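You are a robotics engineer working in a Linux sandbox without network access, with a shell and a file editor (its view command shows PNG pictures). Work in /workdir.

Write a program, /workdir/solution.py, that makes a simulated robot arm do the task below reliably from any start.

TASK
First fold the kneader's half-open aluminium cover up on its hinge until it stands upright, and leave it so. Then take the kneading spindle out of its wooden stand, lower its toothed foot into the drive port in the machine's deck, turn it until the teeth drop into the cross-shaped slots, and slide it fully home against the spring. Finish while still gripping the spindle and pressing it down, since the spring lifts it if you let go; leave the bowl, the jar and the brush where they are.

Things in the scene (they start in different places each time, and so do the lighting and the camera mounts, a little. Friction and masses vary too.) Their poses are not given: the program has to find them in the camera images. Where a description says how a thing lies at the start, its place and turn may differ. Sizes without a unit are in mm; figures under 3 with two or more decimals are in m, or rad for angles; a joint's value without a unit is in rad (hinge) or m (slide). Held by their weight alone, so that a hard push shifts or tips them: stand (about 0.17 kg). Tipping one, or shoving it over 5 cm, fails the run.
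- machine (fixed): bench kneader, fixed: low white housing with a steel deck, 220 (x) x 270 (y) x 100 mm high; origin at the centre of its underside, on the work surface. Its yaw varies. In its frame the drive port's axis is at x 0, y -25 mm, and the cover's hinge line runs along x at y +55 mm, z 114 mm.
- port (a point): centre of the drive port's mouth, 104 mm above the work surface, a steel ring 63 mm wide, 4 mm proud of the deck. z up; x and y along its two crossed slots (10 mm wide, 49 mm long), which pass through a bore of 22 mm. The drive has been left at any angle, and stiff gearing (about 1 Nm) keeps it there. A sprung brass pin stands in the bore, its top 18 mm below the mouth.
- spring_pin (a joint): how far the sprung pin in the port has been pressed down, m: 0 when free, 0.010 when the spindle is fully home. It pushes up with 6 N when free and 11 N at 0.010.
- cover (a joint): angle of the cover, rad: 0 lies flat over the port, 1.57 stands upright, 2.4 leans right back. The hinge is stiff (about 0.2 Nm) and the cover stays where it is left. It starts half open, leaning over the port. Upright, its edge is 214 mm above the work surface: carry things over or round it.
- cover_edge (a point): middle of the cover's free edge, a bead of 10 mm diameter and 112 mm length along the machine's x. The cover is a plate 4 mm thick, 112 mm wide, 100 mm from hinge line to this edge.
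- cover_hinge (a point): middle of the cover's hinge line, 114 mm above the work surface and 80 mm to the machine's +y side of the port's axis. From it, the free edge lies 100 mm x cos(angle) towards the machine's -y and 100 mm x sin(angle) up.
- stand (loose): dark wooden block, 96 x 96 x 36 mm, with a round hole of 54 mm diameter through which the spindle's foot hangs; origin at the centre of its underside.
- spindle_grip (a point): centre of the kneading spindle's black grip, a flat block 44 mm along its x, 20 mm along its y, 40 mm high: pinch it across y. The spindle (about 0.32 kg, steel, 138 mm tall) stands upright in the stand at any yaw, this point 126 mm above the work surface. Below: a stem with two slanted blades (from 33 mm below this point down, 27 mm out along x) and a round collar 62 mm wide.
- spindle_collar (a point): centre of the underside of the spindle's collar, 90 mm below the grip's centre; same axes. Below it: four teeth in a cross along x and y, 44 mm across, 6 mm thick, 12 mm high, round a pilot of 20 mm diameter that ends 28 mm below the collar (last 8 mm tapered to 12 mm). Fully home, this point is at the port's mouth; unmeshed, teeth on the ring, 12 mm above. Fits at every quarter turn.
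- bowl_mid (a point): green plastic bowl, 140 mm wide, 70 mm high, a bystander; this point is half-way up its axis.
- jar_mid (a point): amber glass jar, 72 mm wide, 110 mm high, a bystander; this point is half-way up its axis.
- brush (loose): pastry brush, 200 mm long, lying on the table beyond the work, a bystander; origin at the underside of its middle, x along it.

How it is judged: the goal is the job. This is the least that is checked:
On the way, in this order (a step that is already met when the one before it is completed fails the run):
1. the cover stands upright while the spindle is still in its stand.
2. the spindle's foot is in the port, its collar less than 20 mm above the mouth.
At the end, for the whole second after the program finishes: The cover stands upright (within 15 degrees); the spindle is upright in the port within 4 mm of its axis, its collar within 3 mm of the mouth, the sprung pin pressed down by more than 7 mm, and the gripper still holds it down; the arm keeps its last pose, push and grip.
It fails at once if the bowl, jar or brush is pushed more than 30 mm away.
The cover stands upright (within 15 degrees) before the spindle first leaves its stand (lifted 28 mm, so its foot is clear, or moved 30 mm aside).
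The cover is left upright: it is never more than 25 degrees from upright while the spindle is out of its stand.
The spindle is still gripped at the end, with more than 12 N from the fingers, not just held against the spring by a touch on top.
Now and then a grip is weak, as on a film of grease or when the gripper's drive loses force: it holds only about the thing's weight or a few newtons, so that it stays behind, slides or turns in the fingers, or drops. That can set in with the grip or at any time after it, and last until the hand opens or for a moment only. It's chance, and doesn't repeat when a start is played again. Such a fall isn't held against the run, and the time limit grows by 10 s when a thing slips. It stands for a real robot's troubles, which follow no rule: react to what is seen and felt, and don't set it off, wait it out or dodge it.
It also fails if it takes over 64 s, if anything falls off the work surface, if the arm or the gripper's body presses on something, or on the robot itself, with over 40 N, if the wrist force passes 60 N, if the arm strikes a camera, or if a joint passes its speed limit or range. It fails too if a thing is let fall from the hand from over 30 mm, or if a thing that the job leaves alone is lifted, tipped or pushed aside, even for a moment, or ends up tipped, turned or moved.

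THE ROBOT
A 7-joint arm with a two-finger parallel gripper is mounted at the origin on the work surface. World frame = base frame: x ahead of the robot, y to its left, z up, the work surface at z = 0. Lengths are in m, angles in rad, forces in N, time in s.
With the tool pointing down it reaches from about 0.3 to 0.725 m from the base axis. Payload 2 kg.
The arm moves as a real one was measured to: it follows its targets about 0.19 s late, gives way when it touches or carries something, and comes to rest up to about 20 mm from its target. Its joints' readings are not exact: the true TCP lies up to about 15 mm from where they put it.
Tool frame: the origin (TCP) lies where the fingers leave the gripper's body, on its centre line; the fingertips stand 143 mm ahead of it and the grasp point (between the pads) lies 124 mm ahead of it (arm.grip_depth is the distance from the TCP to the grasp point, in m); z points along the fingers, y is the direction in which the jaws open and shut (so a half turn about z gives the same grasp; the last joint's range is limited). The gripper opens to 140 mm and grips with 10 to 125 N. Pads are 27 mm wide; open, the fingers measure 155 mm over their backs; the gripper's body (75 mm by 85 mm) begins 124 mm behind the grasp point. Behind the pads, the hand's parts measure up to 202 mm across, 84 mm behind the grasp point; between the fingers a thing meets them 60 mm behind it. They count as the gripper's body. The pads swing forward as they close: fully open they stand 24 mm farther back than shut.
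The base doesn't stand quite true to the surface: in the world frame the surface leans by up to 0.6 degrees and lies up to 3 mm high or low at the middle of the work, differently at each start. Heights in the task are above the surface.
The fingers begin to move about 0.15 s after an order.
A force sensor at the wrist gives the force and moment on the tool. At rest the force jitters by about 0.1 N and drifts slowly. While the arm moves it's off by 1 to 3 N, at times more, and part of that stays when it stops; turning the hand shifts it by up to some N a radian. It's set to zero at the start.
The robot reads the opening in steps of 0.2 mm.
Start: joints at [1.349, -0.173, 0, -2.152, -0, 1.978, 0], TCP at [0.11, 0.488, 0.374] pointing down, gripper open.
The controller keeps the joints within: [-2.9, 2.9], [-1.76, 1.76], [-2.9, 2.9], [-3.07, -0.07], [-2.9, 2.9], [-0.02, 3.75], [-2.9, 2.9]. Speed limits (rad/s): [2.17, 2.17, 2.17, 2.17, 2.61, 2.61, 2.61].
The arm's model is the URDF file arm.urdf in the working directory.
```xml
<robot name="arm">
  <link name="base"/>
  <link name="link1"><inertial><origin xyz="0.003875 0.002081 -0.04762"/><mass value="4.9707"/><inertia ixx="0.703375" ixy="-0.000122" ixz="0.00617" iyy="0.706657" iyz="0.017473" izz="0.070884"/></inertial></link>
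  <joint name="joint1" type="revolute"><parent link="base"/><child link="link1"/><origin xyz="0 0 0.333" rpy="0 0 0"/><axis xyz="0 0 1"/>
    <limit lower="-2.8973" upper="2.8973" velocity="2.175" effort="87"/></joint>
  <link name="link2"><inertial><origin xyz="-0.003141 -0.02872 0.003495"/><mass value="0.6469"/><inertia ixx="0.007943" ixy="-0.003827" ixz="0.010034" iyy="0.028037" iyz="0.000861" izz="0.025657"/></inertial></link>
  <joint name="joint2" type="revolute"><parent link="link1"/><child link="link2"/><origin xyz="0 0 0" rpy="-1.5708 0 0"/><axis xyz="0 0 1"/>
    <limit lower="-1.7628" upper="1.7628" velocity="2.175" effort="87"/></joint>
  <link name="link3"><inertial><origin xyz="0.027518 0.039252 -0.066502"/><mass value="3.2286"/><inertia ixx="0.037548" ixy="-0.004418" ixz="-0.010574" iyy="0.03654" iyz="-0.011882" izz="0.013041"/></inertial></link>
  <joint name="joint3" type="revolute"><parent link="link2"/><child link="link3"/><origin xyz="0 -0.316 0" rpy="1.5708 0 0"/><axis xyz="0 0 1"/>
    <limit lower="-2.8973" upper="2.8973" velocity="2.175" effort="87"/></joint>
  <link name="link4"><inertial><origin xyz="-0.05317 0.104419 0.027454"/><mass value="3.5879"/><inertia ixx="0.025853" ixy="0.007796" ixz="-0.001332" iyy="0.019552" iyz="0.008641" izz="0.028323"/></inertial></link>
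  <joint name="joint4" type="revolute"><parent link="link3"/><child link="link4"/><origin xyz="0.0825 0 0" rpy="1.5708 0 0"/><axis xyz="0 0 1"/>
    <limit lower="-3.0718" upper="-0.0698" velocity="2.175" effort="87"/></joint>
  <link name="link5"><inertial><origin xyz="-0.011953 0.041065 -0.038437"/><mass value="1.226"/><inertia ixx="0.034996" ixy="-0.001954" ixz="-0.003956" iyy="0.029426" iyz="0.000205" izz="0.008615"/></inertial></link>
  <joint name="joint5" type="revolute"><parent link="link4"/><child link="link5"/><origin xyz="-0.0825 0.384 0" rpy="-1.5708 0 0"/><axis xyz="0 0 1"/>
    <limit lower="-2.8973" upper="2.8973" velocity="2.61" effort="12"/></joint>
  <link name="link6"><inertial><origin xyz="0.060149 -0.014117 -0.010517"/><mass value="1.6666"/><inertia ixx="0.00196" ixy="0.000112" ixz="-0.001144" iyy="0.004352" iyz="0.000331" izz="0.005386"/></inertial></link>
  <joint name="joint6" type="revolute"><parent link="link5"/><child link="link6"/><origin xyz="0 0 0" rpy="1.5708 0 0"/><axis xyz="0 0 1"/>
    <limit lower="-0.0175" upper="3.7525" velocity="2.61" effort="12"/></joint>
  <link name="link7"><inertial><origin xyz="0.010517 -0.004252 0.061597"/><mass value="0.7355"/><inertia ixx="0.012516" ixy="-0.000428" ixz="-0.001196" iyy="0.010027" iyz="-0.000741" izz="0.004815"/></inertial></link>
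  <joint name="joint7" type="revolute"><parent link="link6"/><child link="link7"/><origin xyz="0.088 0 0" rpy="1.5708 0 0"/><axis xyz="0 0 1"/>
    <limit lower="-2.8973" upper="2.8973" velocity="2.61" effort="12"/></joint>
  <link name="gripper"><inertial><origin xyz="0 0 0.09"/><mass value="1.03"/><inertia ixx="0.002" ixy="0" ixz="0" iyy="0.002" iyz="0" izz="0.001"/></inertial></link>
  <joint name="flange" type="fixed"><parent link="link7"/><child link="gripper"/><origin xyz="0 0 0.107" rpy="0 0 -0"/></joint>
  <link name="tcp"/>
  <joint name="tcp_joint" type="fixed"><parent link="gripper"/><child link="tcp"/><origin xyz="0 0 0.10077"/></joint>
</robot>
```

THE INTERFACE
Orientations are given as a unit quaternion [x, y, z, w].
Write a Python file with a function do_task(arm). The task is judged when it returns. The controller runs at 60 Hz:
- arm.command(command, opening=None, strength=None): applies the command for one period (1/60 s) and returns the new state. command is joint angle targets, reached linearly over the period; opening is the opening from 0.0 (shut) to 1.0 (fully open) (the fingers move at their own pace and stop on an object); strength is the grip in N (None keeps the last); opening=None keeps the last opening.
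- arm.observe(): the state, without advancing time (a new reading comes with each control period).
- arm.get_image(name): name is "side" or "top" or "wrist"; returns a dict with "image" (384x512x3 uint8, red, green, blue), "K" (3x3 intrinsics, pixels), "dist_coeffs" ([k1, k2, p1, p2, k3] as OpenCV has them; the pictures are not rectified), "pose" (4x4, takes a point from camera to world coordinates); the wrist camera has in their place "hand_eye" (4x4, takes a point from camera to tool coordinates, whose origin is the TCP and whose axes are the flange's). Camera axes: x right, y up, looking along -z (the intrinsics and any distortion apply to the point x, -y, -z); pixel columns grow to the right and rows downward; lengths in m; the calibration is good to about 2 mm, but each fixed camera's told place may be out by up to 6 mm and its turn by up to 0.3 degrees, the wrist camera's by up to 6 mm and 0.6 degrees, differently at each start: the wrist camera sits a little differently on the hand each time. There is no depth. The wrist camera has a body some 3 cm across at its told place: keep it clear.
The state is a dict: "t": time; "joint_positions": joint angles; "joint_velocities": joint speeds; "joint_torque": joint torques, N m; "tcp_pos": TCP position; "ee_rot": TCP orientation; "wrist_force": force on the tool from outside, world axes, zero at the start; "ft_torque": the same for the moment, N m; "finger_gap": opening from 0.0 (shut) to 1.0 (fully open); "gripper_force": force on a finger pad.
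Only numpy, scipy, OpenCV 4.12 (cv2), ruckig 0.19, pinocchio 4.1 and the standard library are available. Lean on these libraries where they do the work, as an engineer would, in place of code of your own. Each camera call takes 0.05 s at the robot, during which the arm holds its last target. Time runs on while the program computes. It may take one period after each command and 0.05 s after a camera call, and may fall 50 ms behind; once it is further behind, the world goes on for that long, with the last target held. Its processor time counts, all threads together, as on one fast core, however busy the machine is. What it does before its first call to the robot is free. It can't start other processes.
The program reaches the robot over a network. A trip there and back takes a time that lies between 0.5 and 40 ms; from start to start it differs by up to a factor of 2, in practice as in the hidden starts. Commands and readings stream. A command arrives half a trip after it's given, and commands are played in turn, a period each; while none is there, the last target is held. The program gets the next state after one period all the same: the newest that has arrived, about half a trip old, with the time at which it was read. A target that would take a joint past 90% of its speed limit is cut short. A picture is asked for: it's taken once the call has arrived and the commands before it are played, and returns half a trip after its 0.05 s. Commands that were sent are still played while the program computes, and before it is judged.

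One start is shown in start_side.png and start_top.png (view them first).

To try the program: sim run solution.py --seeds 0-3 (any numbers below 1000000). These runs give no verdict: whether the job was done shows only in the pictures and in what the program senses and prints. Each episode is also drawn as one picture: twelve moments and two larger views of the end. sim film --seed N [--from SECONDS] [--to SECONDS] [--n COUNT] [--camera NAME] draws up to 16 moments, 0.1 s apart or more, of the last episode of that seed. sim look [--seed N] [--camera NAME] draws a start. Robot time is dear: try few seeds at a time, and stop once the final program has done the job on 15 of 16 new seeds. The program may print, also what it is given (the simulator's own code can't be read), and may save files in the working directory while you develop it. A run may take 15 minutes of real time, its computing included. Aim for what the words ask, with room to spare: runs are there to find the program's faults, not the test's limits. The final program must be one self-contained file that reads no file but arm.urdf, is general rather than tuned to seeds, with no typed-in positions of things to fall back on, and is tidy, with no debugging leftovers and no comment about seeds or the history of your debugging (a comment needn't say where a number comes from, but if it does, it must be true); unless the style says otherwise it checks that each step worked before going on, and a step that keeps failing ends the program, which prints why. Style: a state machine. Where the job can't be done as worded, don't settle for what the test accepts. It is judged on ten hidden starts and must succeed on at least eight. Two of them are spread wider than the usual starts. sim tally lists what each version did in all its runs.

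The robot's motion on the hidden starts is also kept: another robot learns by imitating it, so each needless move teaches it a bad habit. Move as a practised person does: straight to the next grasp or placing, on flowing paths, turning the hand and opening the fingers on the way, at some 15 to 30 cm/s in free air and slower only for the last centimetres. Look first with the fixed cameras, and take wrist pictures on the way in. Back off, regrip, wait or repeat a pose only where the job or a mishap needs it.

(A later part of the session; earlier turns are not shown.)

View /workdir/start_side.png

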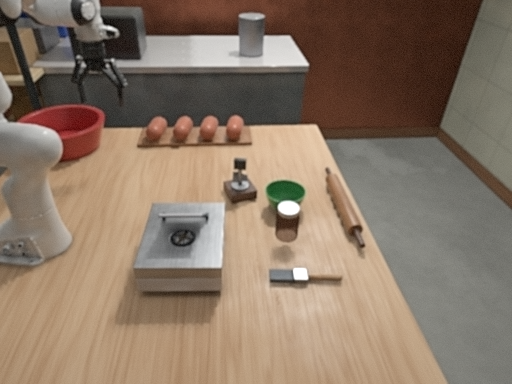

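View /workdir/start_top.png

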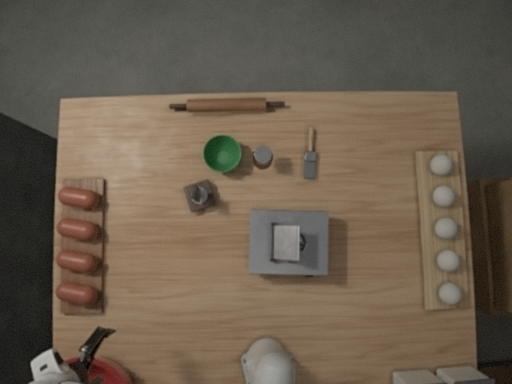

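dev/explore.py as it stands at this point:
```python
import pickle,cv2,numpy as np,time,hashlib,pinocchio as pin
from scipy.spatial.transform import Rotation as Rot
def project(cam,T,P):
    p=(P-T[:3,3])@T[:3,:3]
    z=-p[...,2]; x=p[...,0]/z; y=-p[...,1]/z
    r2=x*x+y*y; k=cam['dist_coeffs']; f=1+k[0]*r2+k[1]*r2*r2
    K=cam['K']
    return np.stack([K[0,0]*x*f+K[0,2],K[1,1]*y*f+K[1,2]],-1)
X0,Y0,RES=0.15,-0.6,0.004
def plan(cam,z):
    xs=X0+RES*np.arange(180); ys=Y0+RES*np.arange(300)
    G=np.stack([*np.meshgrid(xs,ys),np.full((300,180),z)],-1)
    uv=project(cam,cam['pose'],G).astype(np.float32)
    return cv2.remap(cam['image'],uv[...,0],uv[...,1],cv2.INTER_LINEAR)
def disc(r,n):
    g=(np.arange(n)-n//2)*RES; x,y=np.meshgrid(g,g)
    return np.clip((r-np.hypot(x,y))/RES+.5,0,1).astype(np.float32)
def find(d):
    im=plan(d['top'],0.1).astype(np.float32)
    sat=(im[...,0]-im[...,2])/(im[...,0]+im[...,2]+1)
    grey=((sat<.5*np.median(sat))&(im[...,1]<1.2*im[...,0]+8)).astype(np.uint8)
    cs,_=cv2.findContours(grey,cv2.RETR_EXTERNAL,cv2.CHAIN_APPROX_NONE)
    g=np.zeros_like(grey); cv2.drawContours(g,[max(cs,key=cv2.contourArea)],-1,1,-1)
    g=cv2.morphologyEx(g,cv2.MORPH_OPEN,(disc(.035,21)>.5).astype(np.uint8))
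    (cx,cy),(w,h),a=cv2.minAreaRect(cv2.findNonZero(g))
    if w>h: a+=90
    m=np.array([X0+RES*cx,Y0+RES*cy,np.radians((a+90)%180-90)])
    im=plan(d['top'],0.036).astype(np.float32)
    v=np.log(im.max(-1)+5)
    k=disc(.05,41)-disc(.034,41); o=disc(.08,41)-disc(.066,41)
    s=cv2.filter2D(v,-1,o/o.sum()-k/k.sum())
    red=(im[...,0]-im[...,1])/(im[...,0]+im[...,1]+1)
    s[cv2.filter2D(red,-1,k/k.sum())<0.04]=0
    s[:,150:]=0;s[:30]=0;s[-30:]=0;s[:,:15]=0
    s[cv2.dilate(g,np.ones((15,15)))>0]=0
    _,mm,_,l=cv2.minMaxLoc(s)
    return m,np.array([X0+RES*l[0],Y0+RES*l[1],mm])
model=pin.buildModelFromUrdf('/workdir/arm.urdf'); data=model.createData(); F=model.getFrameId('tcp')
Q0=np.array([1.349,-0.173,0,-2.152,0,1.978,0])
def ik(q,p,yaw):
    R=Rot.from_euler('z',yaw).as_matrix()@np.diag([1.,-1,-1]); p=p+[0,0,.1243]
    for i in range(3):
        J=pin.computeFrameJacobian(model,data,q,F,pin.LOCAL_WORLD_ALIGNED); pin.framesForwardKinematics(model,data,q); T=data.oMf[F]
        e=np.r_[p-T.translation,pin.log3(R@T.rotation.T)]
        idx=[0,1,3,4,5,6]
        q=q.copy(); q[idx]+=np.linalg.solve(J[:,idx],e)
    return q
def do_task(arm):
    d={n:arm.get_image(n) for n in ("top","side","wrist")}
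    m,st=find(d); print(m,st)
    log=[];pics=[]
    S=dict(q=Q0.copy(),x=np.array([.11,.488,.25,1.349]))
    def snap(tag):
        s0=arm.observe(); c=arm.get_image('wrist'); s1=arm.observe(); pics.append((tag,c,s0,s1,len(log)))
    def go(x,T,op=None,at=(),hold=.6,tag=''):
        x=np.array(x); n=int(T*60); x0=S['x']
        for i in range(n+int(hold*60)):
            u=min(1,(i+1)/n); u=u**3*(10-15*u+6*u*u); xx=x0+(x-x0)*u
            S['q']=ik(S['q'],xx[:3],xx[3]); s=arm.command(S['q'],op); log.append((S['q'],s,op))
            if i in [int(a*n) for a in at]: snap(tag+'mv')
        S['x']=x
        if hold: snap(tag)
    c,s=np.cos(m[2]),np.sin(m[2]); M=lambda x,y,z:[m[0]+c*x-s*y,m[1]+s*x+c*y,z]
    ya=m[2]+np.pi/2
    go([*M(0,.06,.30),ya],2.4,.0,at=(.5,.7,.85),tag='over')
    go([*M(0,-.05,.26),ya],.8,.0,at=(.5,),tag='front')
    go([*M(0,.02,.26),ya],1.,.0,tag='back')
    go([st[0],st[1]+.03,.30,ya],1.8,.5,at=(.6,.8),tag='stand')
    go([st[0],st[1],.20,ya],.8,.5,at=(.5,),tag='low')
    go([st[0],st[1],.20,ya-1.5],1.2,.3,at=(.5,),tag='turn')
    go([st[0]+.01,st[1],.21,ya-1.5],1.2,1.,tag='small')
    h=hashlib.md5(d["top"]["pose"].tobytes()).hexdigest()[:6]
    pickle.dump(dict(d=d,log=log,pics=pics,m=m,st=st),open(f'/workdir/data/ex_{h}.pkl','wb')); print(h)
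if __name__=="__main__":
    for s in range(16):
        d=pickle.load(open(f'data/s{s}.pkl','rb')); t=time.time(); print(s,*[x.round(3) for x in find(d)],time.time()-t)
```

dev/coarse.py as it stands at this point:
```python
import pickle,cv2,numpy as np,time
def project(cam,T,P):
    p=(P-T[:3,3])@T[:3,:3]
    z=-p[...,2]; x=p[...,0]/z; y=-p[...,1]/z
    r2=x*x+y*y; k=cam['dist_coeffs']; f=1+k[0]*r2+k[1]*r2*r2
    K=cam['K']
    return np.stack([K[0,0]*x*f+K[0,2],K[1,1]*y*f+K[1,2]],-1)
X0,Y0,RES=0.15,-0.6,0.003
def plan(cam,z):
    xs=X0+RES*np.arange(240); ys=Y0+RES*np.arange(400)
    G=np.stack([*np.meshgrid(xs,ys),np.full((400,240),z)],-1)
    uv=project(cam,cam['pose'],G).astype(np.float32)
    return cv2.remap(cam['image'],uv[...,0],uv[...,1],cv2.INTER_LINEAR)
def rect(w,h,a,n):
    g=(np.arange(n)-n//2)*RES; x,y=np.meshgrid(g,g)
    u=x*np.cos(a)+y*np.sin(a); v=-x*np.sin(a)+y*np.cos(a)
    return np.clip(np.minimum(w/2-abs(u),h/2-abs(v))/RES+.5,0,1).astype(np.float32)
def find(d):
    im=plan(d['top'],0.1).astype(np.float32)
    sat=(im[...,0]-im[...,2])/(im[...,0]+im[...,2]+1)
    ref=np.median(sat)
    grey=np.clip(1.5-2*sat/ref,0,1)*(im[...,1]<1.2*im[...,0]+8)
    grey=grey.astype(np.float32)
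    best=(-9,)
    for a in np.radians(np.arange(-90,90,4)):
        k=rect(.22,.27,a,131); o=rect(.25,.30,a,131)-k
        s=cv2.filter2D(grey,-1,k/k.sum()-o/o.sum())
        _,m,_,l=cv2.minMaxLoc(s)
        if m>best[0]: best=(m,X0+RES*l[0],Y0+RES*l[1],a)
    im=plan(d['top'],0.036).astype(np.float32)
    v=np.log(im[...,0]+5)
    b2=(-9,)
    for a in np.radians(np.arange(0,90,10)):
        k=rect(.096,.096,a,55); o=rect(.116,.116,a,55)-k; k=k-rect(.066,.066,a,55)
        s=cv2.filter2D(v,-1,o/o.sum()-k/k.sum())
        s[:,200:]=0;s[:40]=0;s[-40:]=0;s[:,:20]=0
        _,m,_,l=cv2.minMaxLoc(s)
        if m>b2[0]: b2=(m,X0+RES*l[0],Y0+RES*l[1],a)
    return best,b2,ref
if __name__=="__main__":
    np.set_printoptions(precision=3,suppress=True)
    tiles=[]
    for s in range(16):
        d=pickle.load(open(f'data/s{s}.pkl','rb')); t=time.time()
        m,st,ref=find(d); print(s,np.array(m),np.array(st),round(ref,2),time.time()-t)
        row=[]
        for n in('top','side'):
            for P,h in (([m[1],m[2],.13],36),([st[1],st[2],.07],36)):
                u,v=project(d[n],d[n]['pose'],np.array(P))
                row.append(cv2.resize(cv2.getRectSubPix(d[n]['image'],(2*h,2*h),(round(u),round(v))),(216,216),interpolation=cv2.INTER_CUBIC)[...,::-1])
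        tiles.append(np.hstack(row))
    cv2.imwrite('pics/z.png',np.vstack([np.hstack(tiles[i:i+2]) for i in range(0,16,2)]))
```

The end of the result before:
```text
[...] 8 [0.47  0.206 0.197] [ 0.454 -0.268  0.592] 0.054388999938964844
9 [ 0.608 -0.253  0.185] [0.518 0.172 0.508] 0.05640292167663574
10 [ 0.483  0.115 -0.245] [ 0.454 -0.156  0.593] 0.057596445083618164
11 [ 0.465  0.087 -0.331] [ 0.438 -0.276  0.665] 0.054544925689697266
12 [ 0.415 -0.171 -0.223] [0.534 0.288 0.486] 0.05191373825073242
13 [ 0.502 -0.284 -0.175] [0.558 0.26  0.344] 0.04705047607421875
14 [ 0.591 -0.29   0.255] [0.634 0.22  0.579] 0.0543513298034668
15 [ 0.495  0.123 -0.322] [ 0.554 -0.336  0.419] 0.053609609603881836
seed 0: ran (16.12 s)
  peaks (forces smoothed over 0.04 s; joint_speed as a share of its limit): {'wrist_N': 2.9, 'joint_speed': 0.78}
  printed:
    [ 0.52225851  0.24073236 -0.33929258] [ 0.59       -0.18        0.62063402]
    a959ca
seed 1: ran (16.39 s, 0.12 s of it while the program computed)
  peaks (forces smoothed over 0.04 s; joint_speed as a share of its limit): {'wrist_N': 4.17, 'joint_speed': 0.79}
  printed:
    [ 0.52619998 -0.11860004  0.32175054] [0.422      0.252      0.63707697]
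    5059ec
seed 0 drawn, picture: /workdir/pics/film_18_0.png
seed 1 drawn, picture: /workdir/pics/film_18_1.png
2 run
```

```bash
cd /workdir; python - <<'E'
import pickle,cv2,numpy as np
for h in ('a959ca','5059ec'):
    D=pickle.load(open(f'data/ex_{h}.pkl','rb'))
    ims=[]
    for tag,c,s0,s1,n in D['pics']:
        im=c['image'][...,::-1].copy(); cv2.putText(im,tag,(5,20),0,.6,(0,0,255),2); ims.append(im)
        print(tag,round(s0['t'],4),round(s1['t'],4),round(D['log'][min(n,len(D['log'])-1)][1]['t'],4))
    while len(ims)%4: ims.append(ims[0]*0)
    cv2.imwrite(f'pics/ex_{h}.png',np.vstack([np.hstack(ims[i:i+4]) for i in range(0,len(ims),4)]))
E
```

View /workdir/pics/ex_a959ca.png

View /workdir/pics/ex_5059ec.png

View /workdir/pics/film_18_1.png

```text
overmv 1.4333 1.5167 1.5333
overmv 1.9833 2.0667 2.0833
overmv 2.4333 2.5167 2.5333
over 3.4667 3.55 3.5667
frontmv 3.9667 4.05 4.0667
front 5.0333 5.1083 5.125
back 6.7083 6.7833 6.8
standmv 7.8667 7.9417 7.9583
standmv 8.3083 8.3917 8.4083
stand 9.3417 9.425 9.4417
lowmv 9.8417 9.925 9.9417
low 10.9083 10.9917 11.0083
turnmv 11.6083 11.6833 11.7
turn 12.8667 12.9417 12.9583
small 14.7417 14.8167 14.7417
overmv 1.4583 1.55 1.5667
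overmv 2.0167 2.1 2.1167
overmv 2.4667 2.5583 2.575
over 3.5083 3.5917 3.6083
frontmv 4.0083 4.1 4.1167
front 5.0833 5.1667 5.1833
back 6.7667 6.8583 6.875
standmv 7.9417 8.025 8.0417
standmv 8.3917 8.475 8.4917
stand 9.425 9.5167 9.5333
lowmv 9.9333 10.0167 10.0333
low 11.0 11.0917 11.1083
turnmv 11.7083 11.7917 11.8083
turn 12.975 13.0667 13.0833
small 14.8667 14.95 14.8667
```

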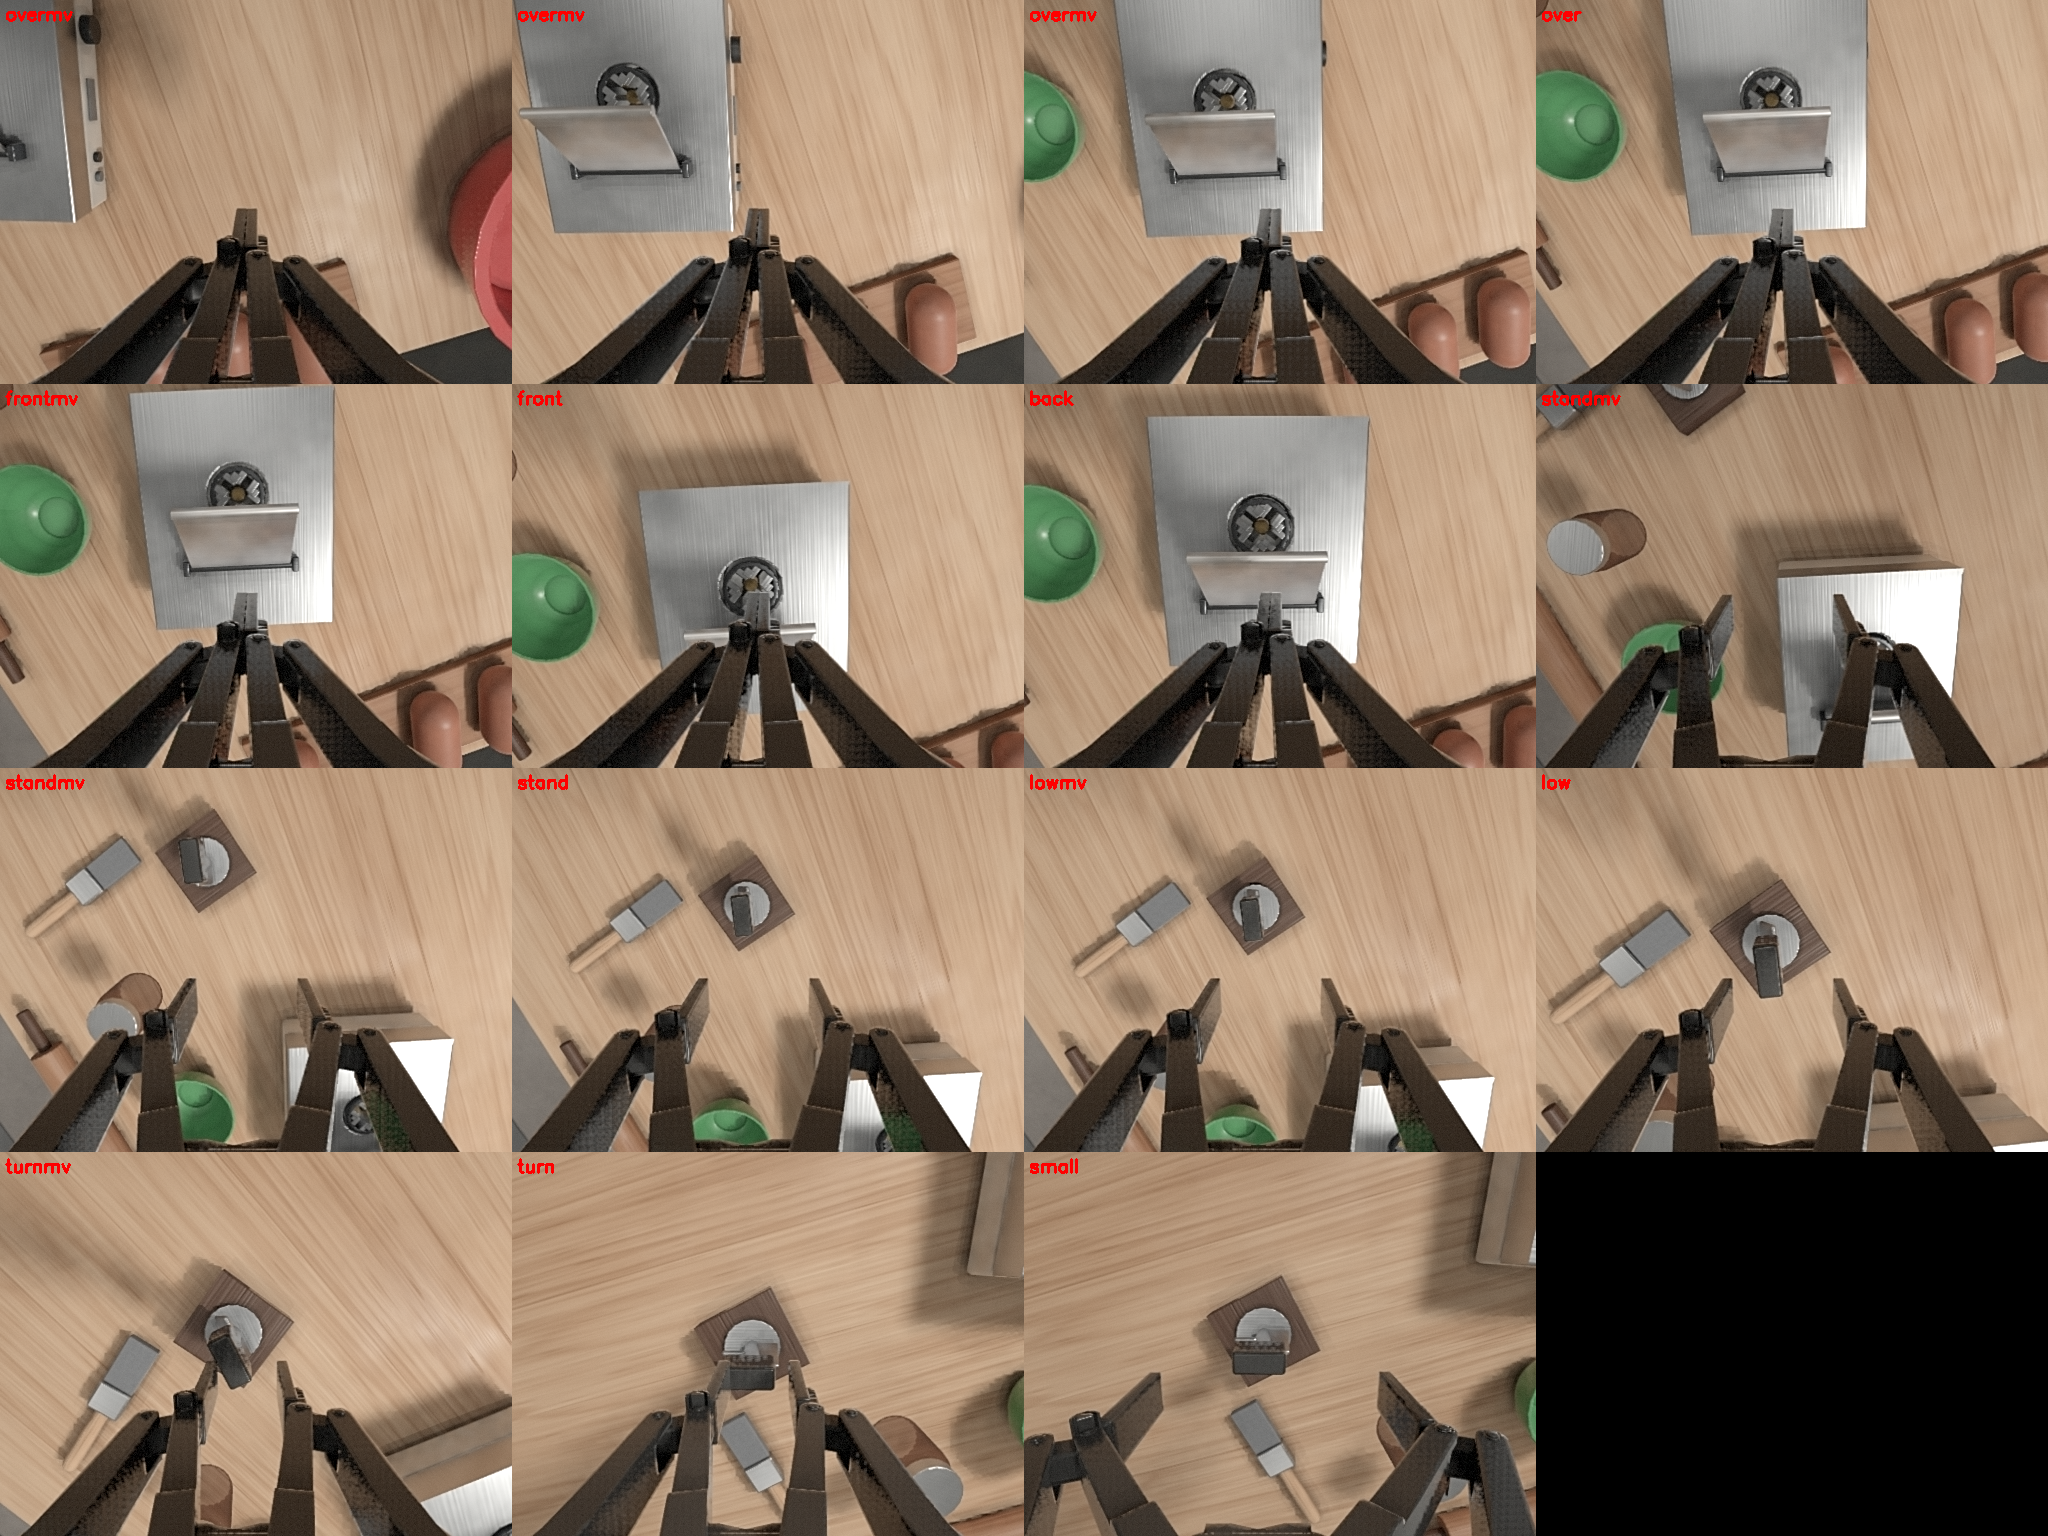

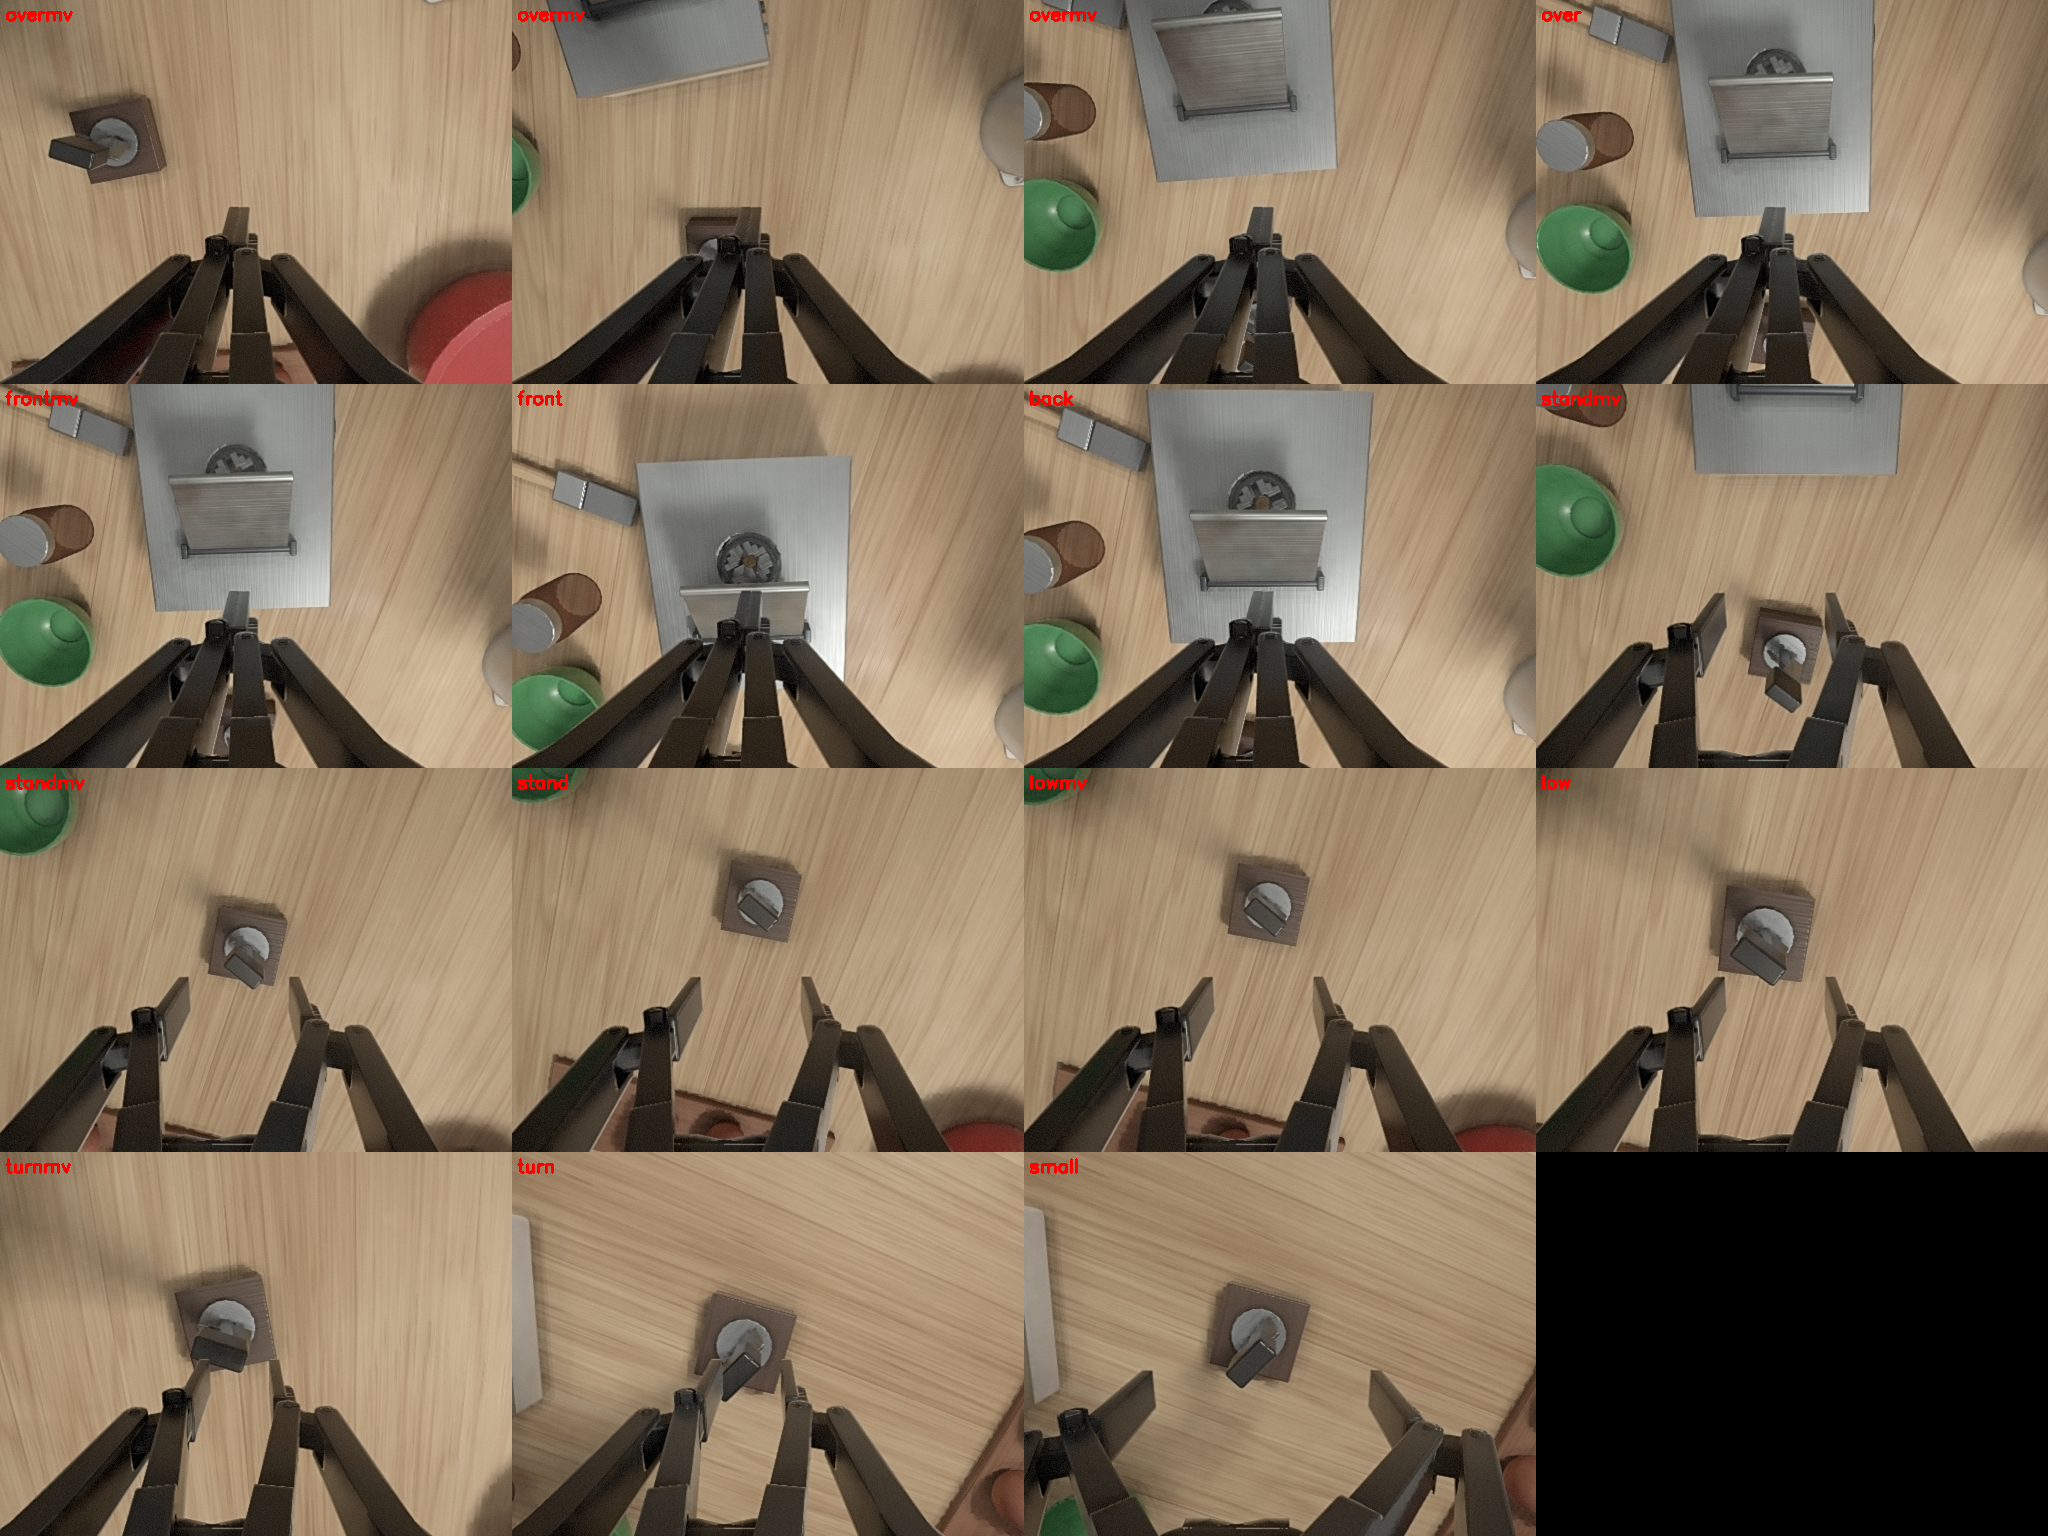

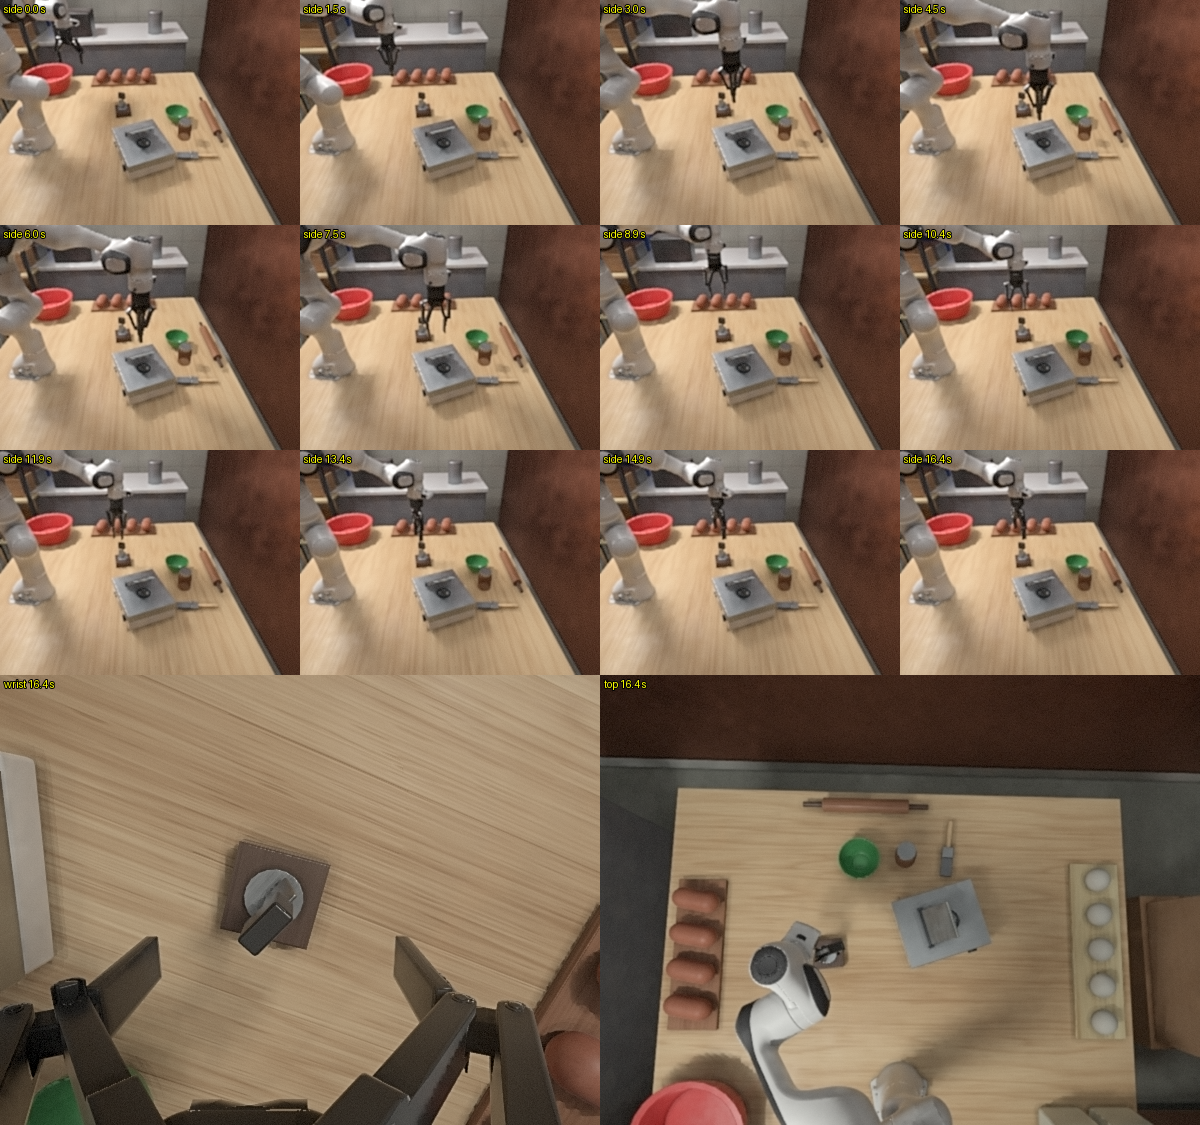

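```bash
cd /workdir; cat > dev/plot.py <<'E'
import cv2,numpy as np
COL=[(200,0,0),(0,140,0),(0,0,220),(160,0,160),(0,150,200),(150,150,0),(0,0,0)]
def plot(fn,t,panels,W=1600,H=190,marks=()):
    out=[]
    for name,Y in panels:
        Y=np.asarray(Y,float).reshape(len(t),-1); im=np.full((H,W,3),255,np.uint8)
        lo,hi=np.nanmin(Y),np.nanmax(Y); hi+=1e-9
        fx=lambda x:60+(x-t[0])/(t[-1]-t[0])*(W-70); fy=lambda y:H-15-(y-lo)/(hi-lo)*(H-30)
        st=1 if t[-1]-t[0]>4 else .25
        for k in np.arange(np.ceil(t[0]),t[-1],st):
            cv2.line(im,(int(fx(k)),0),(int(fx(k)),H),(225,)*3); cv2.putText(im,f'{k:g}',(int(fx(k)),H-2),0,.4,(0,0,0))
        for k,l in marks:
            if t[0]<=k<=t[-1]: cv2.line(im,(int(fx(k)),0),(int(fx(k)),H),(120,200,255)); cv2.putText(im,l,(int(fx(k)),24),0,.4,(0,100,200))
        for y in np.linspace(lo,hi,5): cv2.putText(im,f'{y:.3g}',(0,int(fy(y))+4),0,.4,(0,0,0)); cv2.line(im,(58,int(fy(y))),(W,int(fy(y))),(238,)*3)
        if lo<0<hi: cv2.line(im,(60,int(fy(0))),(W,int(fy(0))),(170,)*3)
        for j in range(Y.shape[1]): cv2.polylines(im,[np.int32(np.c_[fx(t),fy(Y[:,j])]*16)],False,COL[j%7],1,cv2.LINE_AA,4)
        cv2.putText(im,name,(70,12),0,.5,(0,0,0)); out.append(im)
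    cv2.imwrite(fn,np.vstack(out))
E
cat > dev/ident.py <<'E'
import pickle,numpy as np,pinocchio as pin,sys,cv2
sys.path.insert(0,'dev'); from plot import plot
np.set_printoptions(precision=3,suppress=True,linewidth=170)
model=pin.buildModelFromUrdf('arm.urdf'); data=model.createData(); F=model.getFrameId('tcp')
for h in ('a959ca','5059ec'):
    D=pickle.load(open(f'data/ex_{h}.pkl','rb')); L=D['log']
    t=np.array([l[1]['t'] for l in L]); qc=np.array([l[0] for l in L]); g=lambda k:np.array([l[1][k] for l in L])
    q,qd,tau=g('joint_positions'),g('joint_velocities'),g('joint_torque')
    G=np.array([pin.computeGeneralizedGravity(model,data,x).copy() for x in q])
    def fk(x): pin.framesForwardKinematics(model,data,x); return data.oMf[F].translation.copy()
    pc=np.array([fk(x) for x in qc])
    plot(f'pics/id_{h}.png',t,[('qc-q',qc-q),('qd',qd),('tau-g',tau-G),('pos err',pc-g('tcp_pos')),('F',g('wrist_force')),('M',g('ft_torque')),('gap',np.c_[g('finger_gap'),[l[2] for l in L]])],H=220)
    print(np.abs(np.array([fk(x) for x in q])-g('tcp_pos')).max())
    for tag,c,s0,s1,n in D['pics']:
        if 'mv' not in tag: print(tag,qc[n-1]-q[n-1],(tau-G)[n-10:n].mean(0), (pc-g('tcp_pos'))[n-1]*1e3)
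ims=[]
for h in ('a959ca','5059ec'):
    P=pickle.load(open(f'data/ex_{h}.pkl','rb'))['pics']
    for i,(u,v) in ((6,(237,135)),(11,(232,190)),(14,(238,195)),(3,(240,230))):
        ims.append(cv2.resize(P[i][1]['image'][v-55:v+55,u-55:u+55,::-1],None,fx=4,fy=4,interpolation=cv2.INTER_CUBIC))
cv2.imwrite('pics/z.png',np.vstack([np.hstack(ims[:4]),np.hstack(ims[4:])]))
E
python dev/ident.py
```

View /workdir/pics/id_a959ca.png

View /workdir/pics/z.png

```text
4.003930096141417e-06
over [-0.016  0.018  0.014  0.043 -0.    -0.037 -0.022] [-1.023 -0.883  0.441  2.291 -0.083 -0.754 -0.539] [ 3.364 -0.192  6.587]
front [-0.012 -0.026  0.012 -0.022 -0.     0.019 -0.019] [-0.403 -2.853  0.677  0.343 -0.094  0.707 -0.51 ] [-3.039 -1.248  5.268]
back [ 0.003  0.013  0.001  0.033 -0.    -0.021  0.025] [ 0.201 -0.981  0.181  2.216  0.187 -0.176  0.536] [3.298 4.329 6.322]
stand [-0.016  0.017  0.015  0.042 -0.    -0.035 -0.021] [-0.795 -0.875  0.71   2.394 -0.055 -0.627 -0.54 ] [ 2.94  -1.665  6.995]
low [-0.016 -0.014  0.015 -0.007 -0.     0.014 -0.021] [-0.814 -2.453  0.711  1.145 -0.086  0.81  -0.536] [ 0.784 -0.925  6.464]
turn [-0.014 -0.014  0.015 -0.007 -0.     0.011  0.024] [-1.147 -2.331  0.312  0.988  0.193  0.629  0.536] [0.293 0.194 6.155]
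small [-0.01   0.009  0.014  0.03   0.    -0.024  0.025] [-0.407 -1.236  0.766  2.12   0.23  -0.304  0.539] [4.143 1.18  6.508]
4.262823438058727e-06
over [-0.024  0.014  0.019  0.037 -0.    -0.033 -0.023] [-0.997 -0.627  0.875  2.478 -0.158 -0.544 -0.527] [ 2.978 -2.443  7.81 ]
front [-0.016  0.008  0.014  0.024 -0.    -0.001 -0.018] [-0.477 -1.141  0.856  2.367 -0.083  0.637 -0.464] [ 6.268 -2.625  6.911]
back [ 0.003 -0.026  0.    -0.021 -0.     0.02   0.025] [ 0.251 -2.656  0.128  0.567  0.174  0.847  0.54 ] [-2.228  2.275  5.793]
stand [ 0.016  0.015 -0.013  0.038 -0.    -0.035  0.025] [ 0.506 -0.51  -0.823  2.391  0.188 -0.634  0.526] [1.682 3.043 7.514]
low [-0.009 -0.012  0.002 -0.005 -0.     0.015 -0.024] [-0.921 -1.579 -0.539  0.915 -0.189  0.798 -0.515] [ 3.061 -2.303  4.765]
turn [-0.006 -0.012  0.003 -0.005 -0.     0.011  0.021] [-1.038 -1.48  -0.699  0.768  0.146  0.635  0.532] [ 1.464 -1.054  4.48 ]
small [-0.008  0.004  0.003  0.022 -0.    -0.017  0.011] [-1.125 -1.054 -0.726  2.109  0.068 -0.035  0.307] [ 4.521 -0.243  6.901]
```

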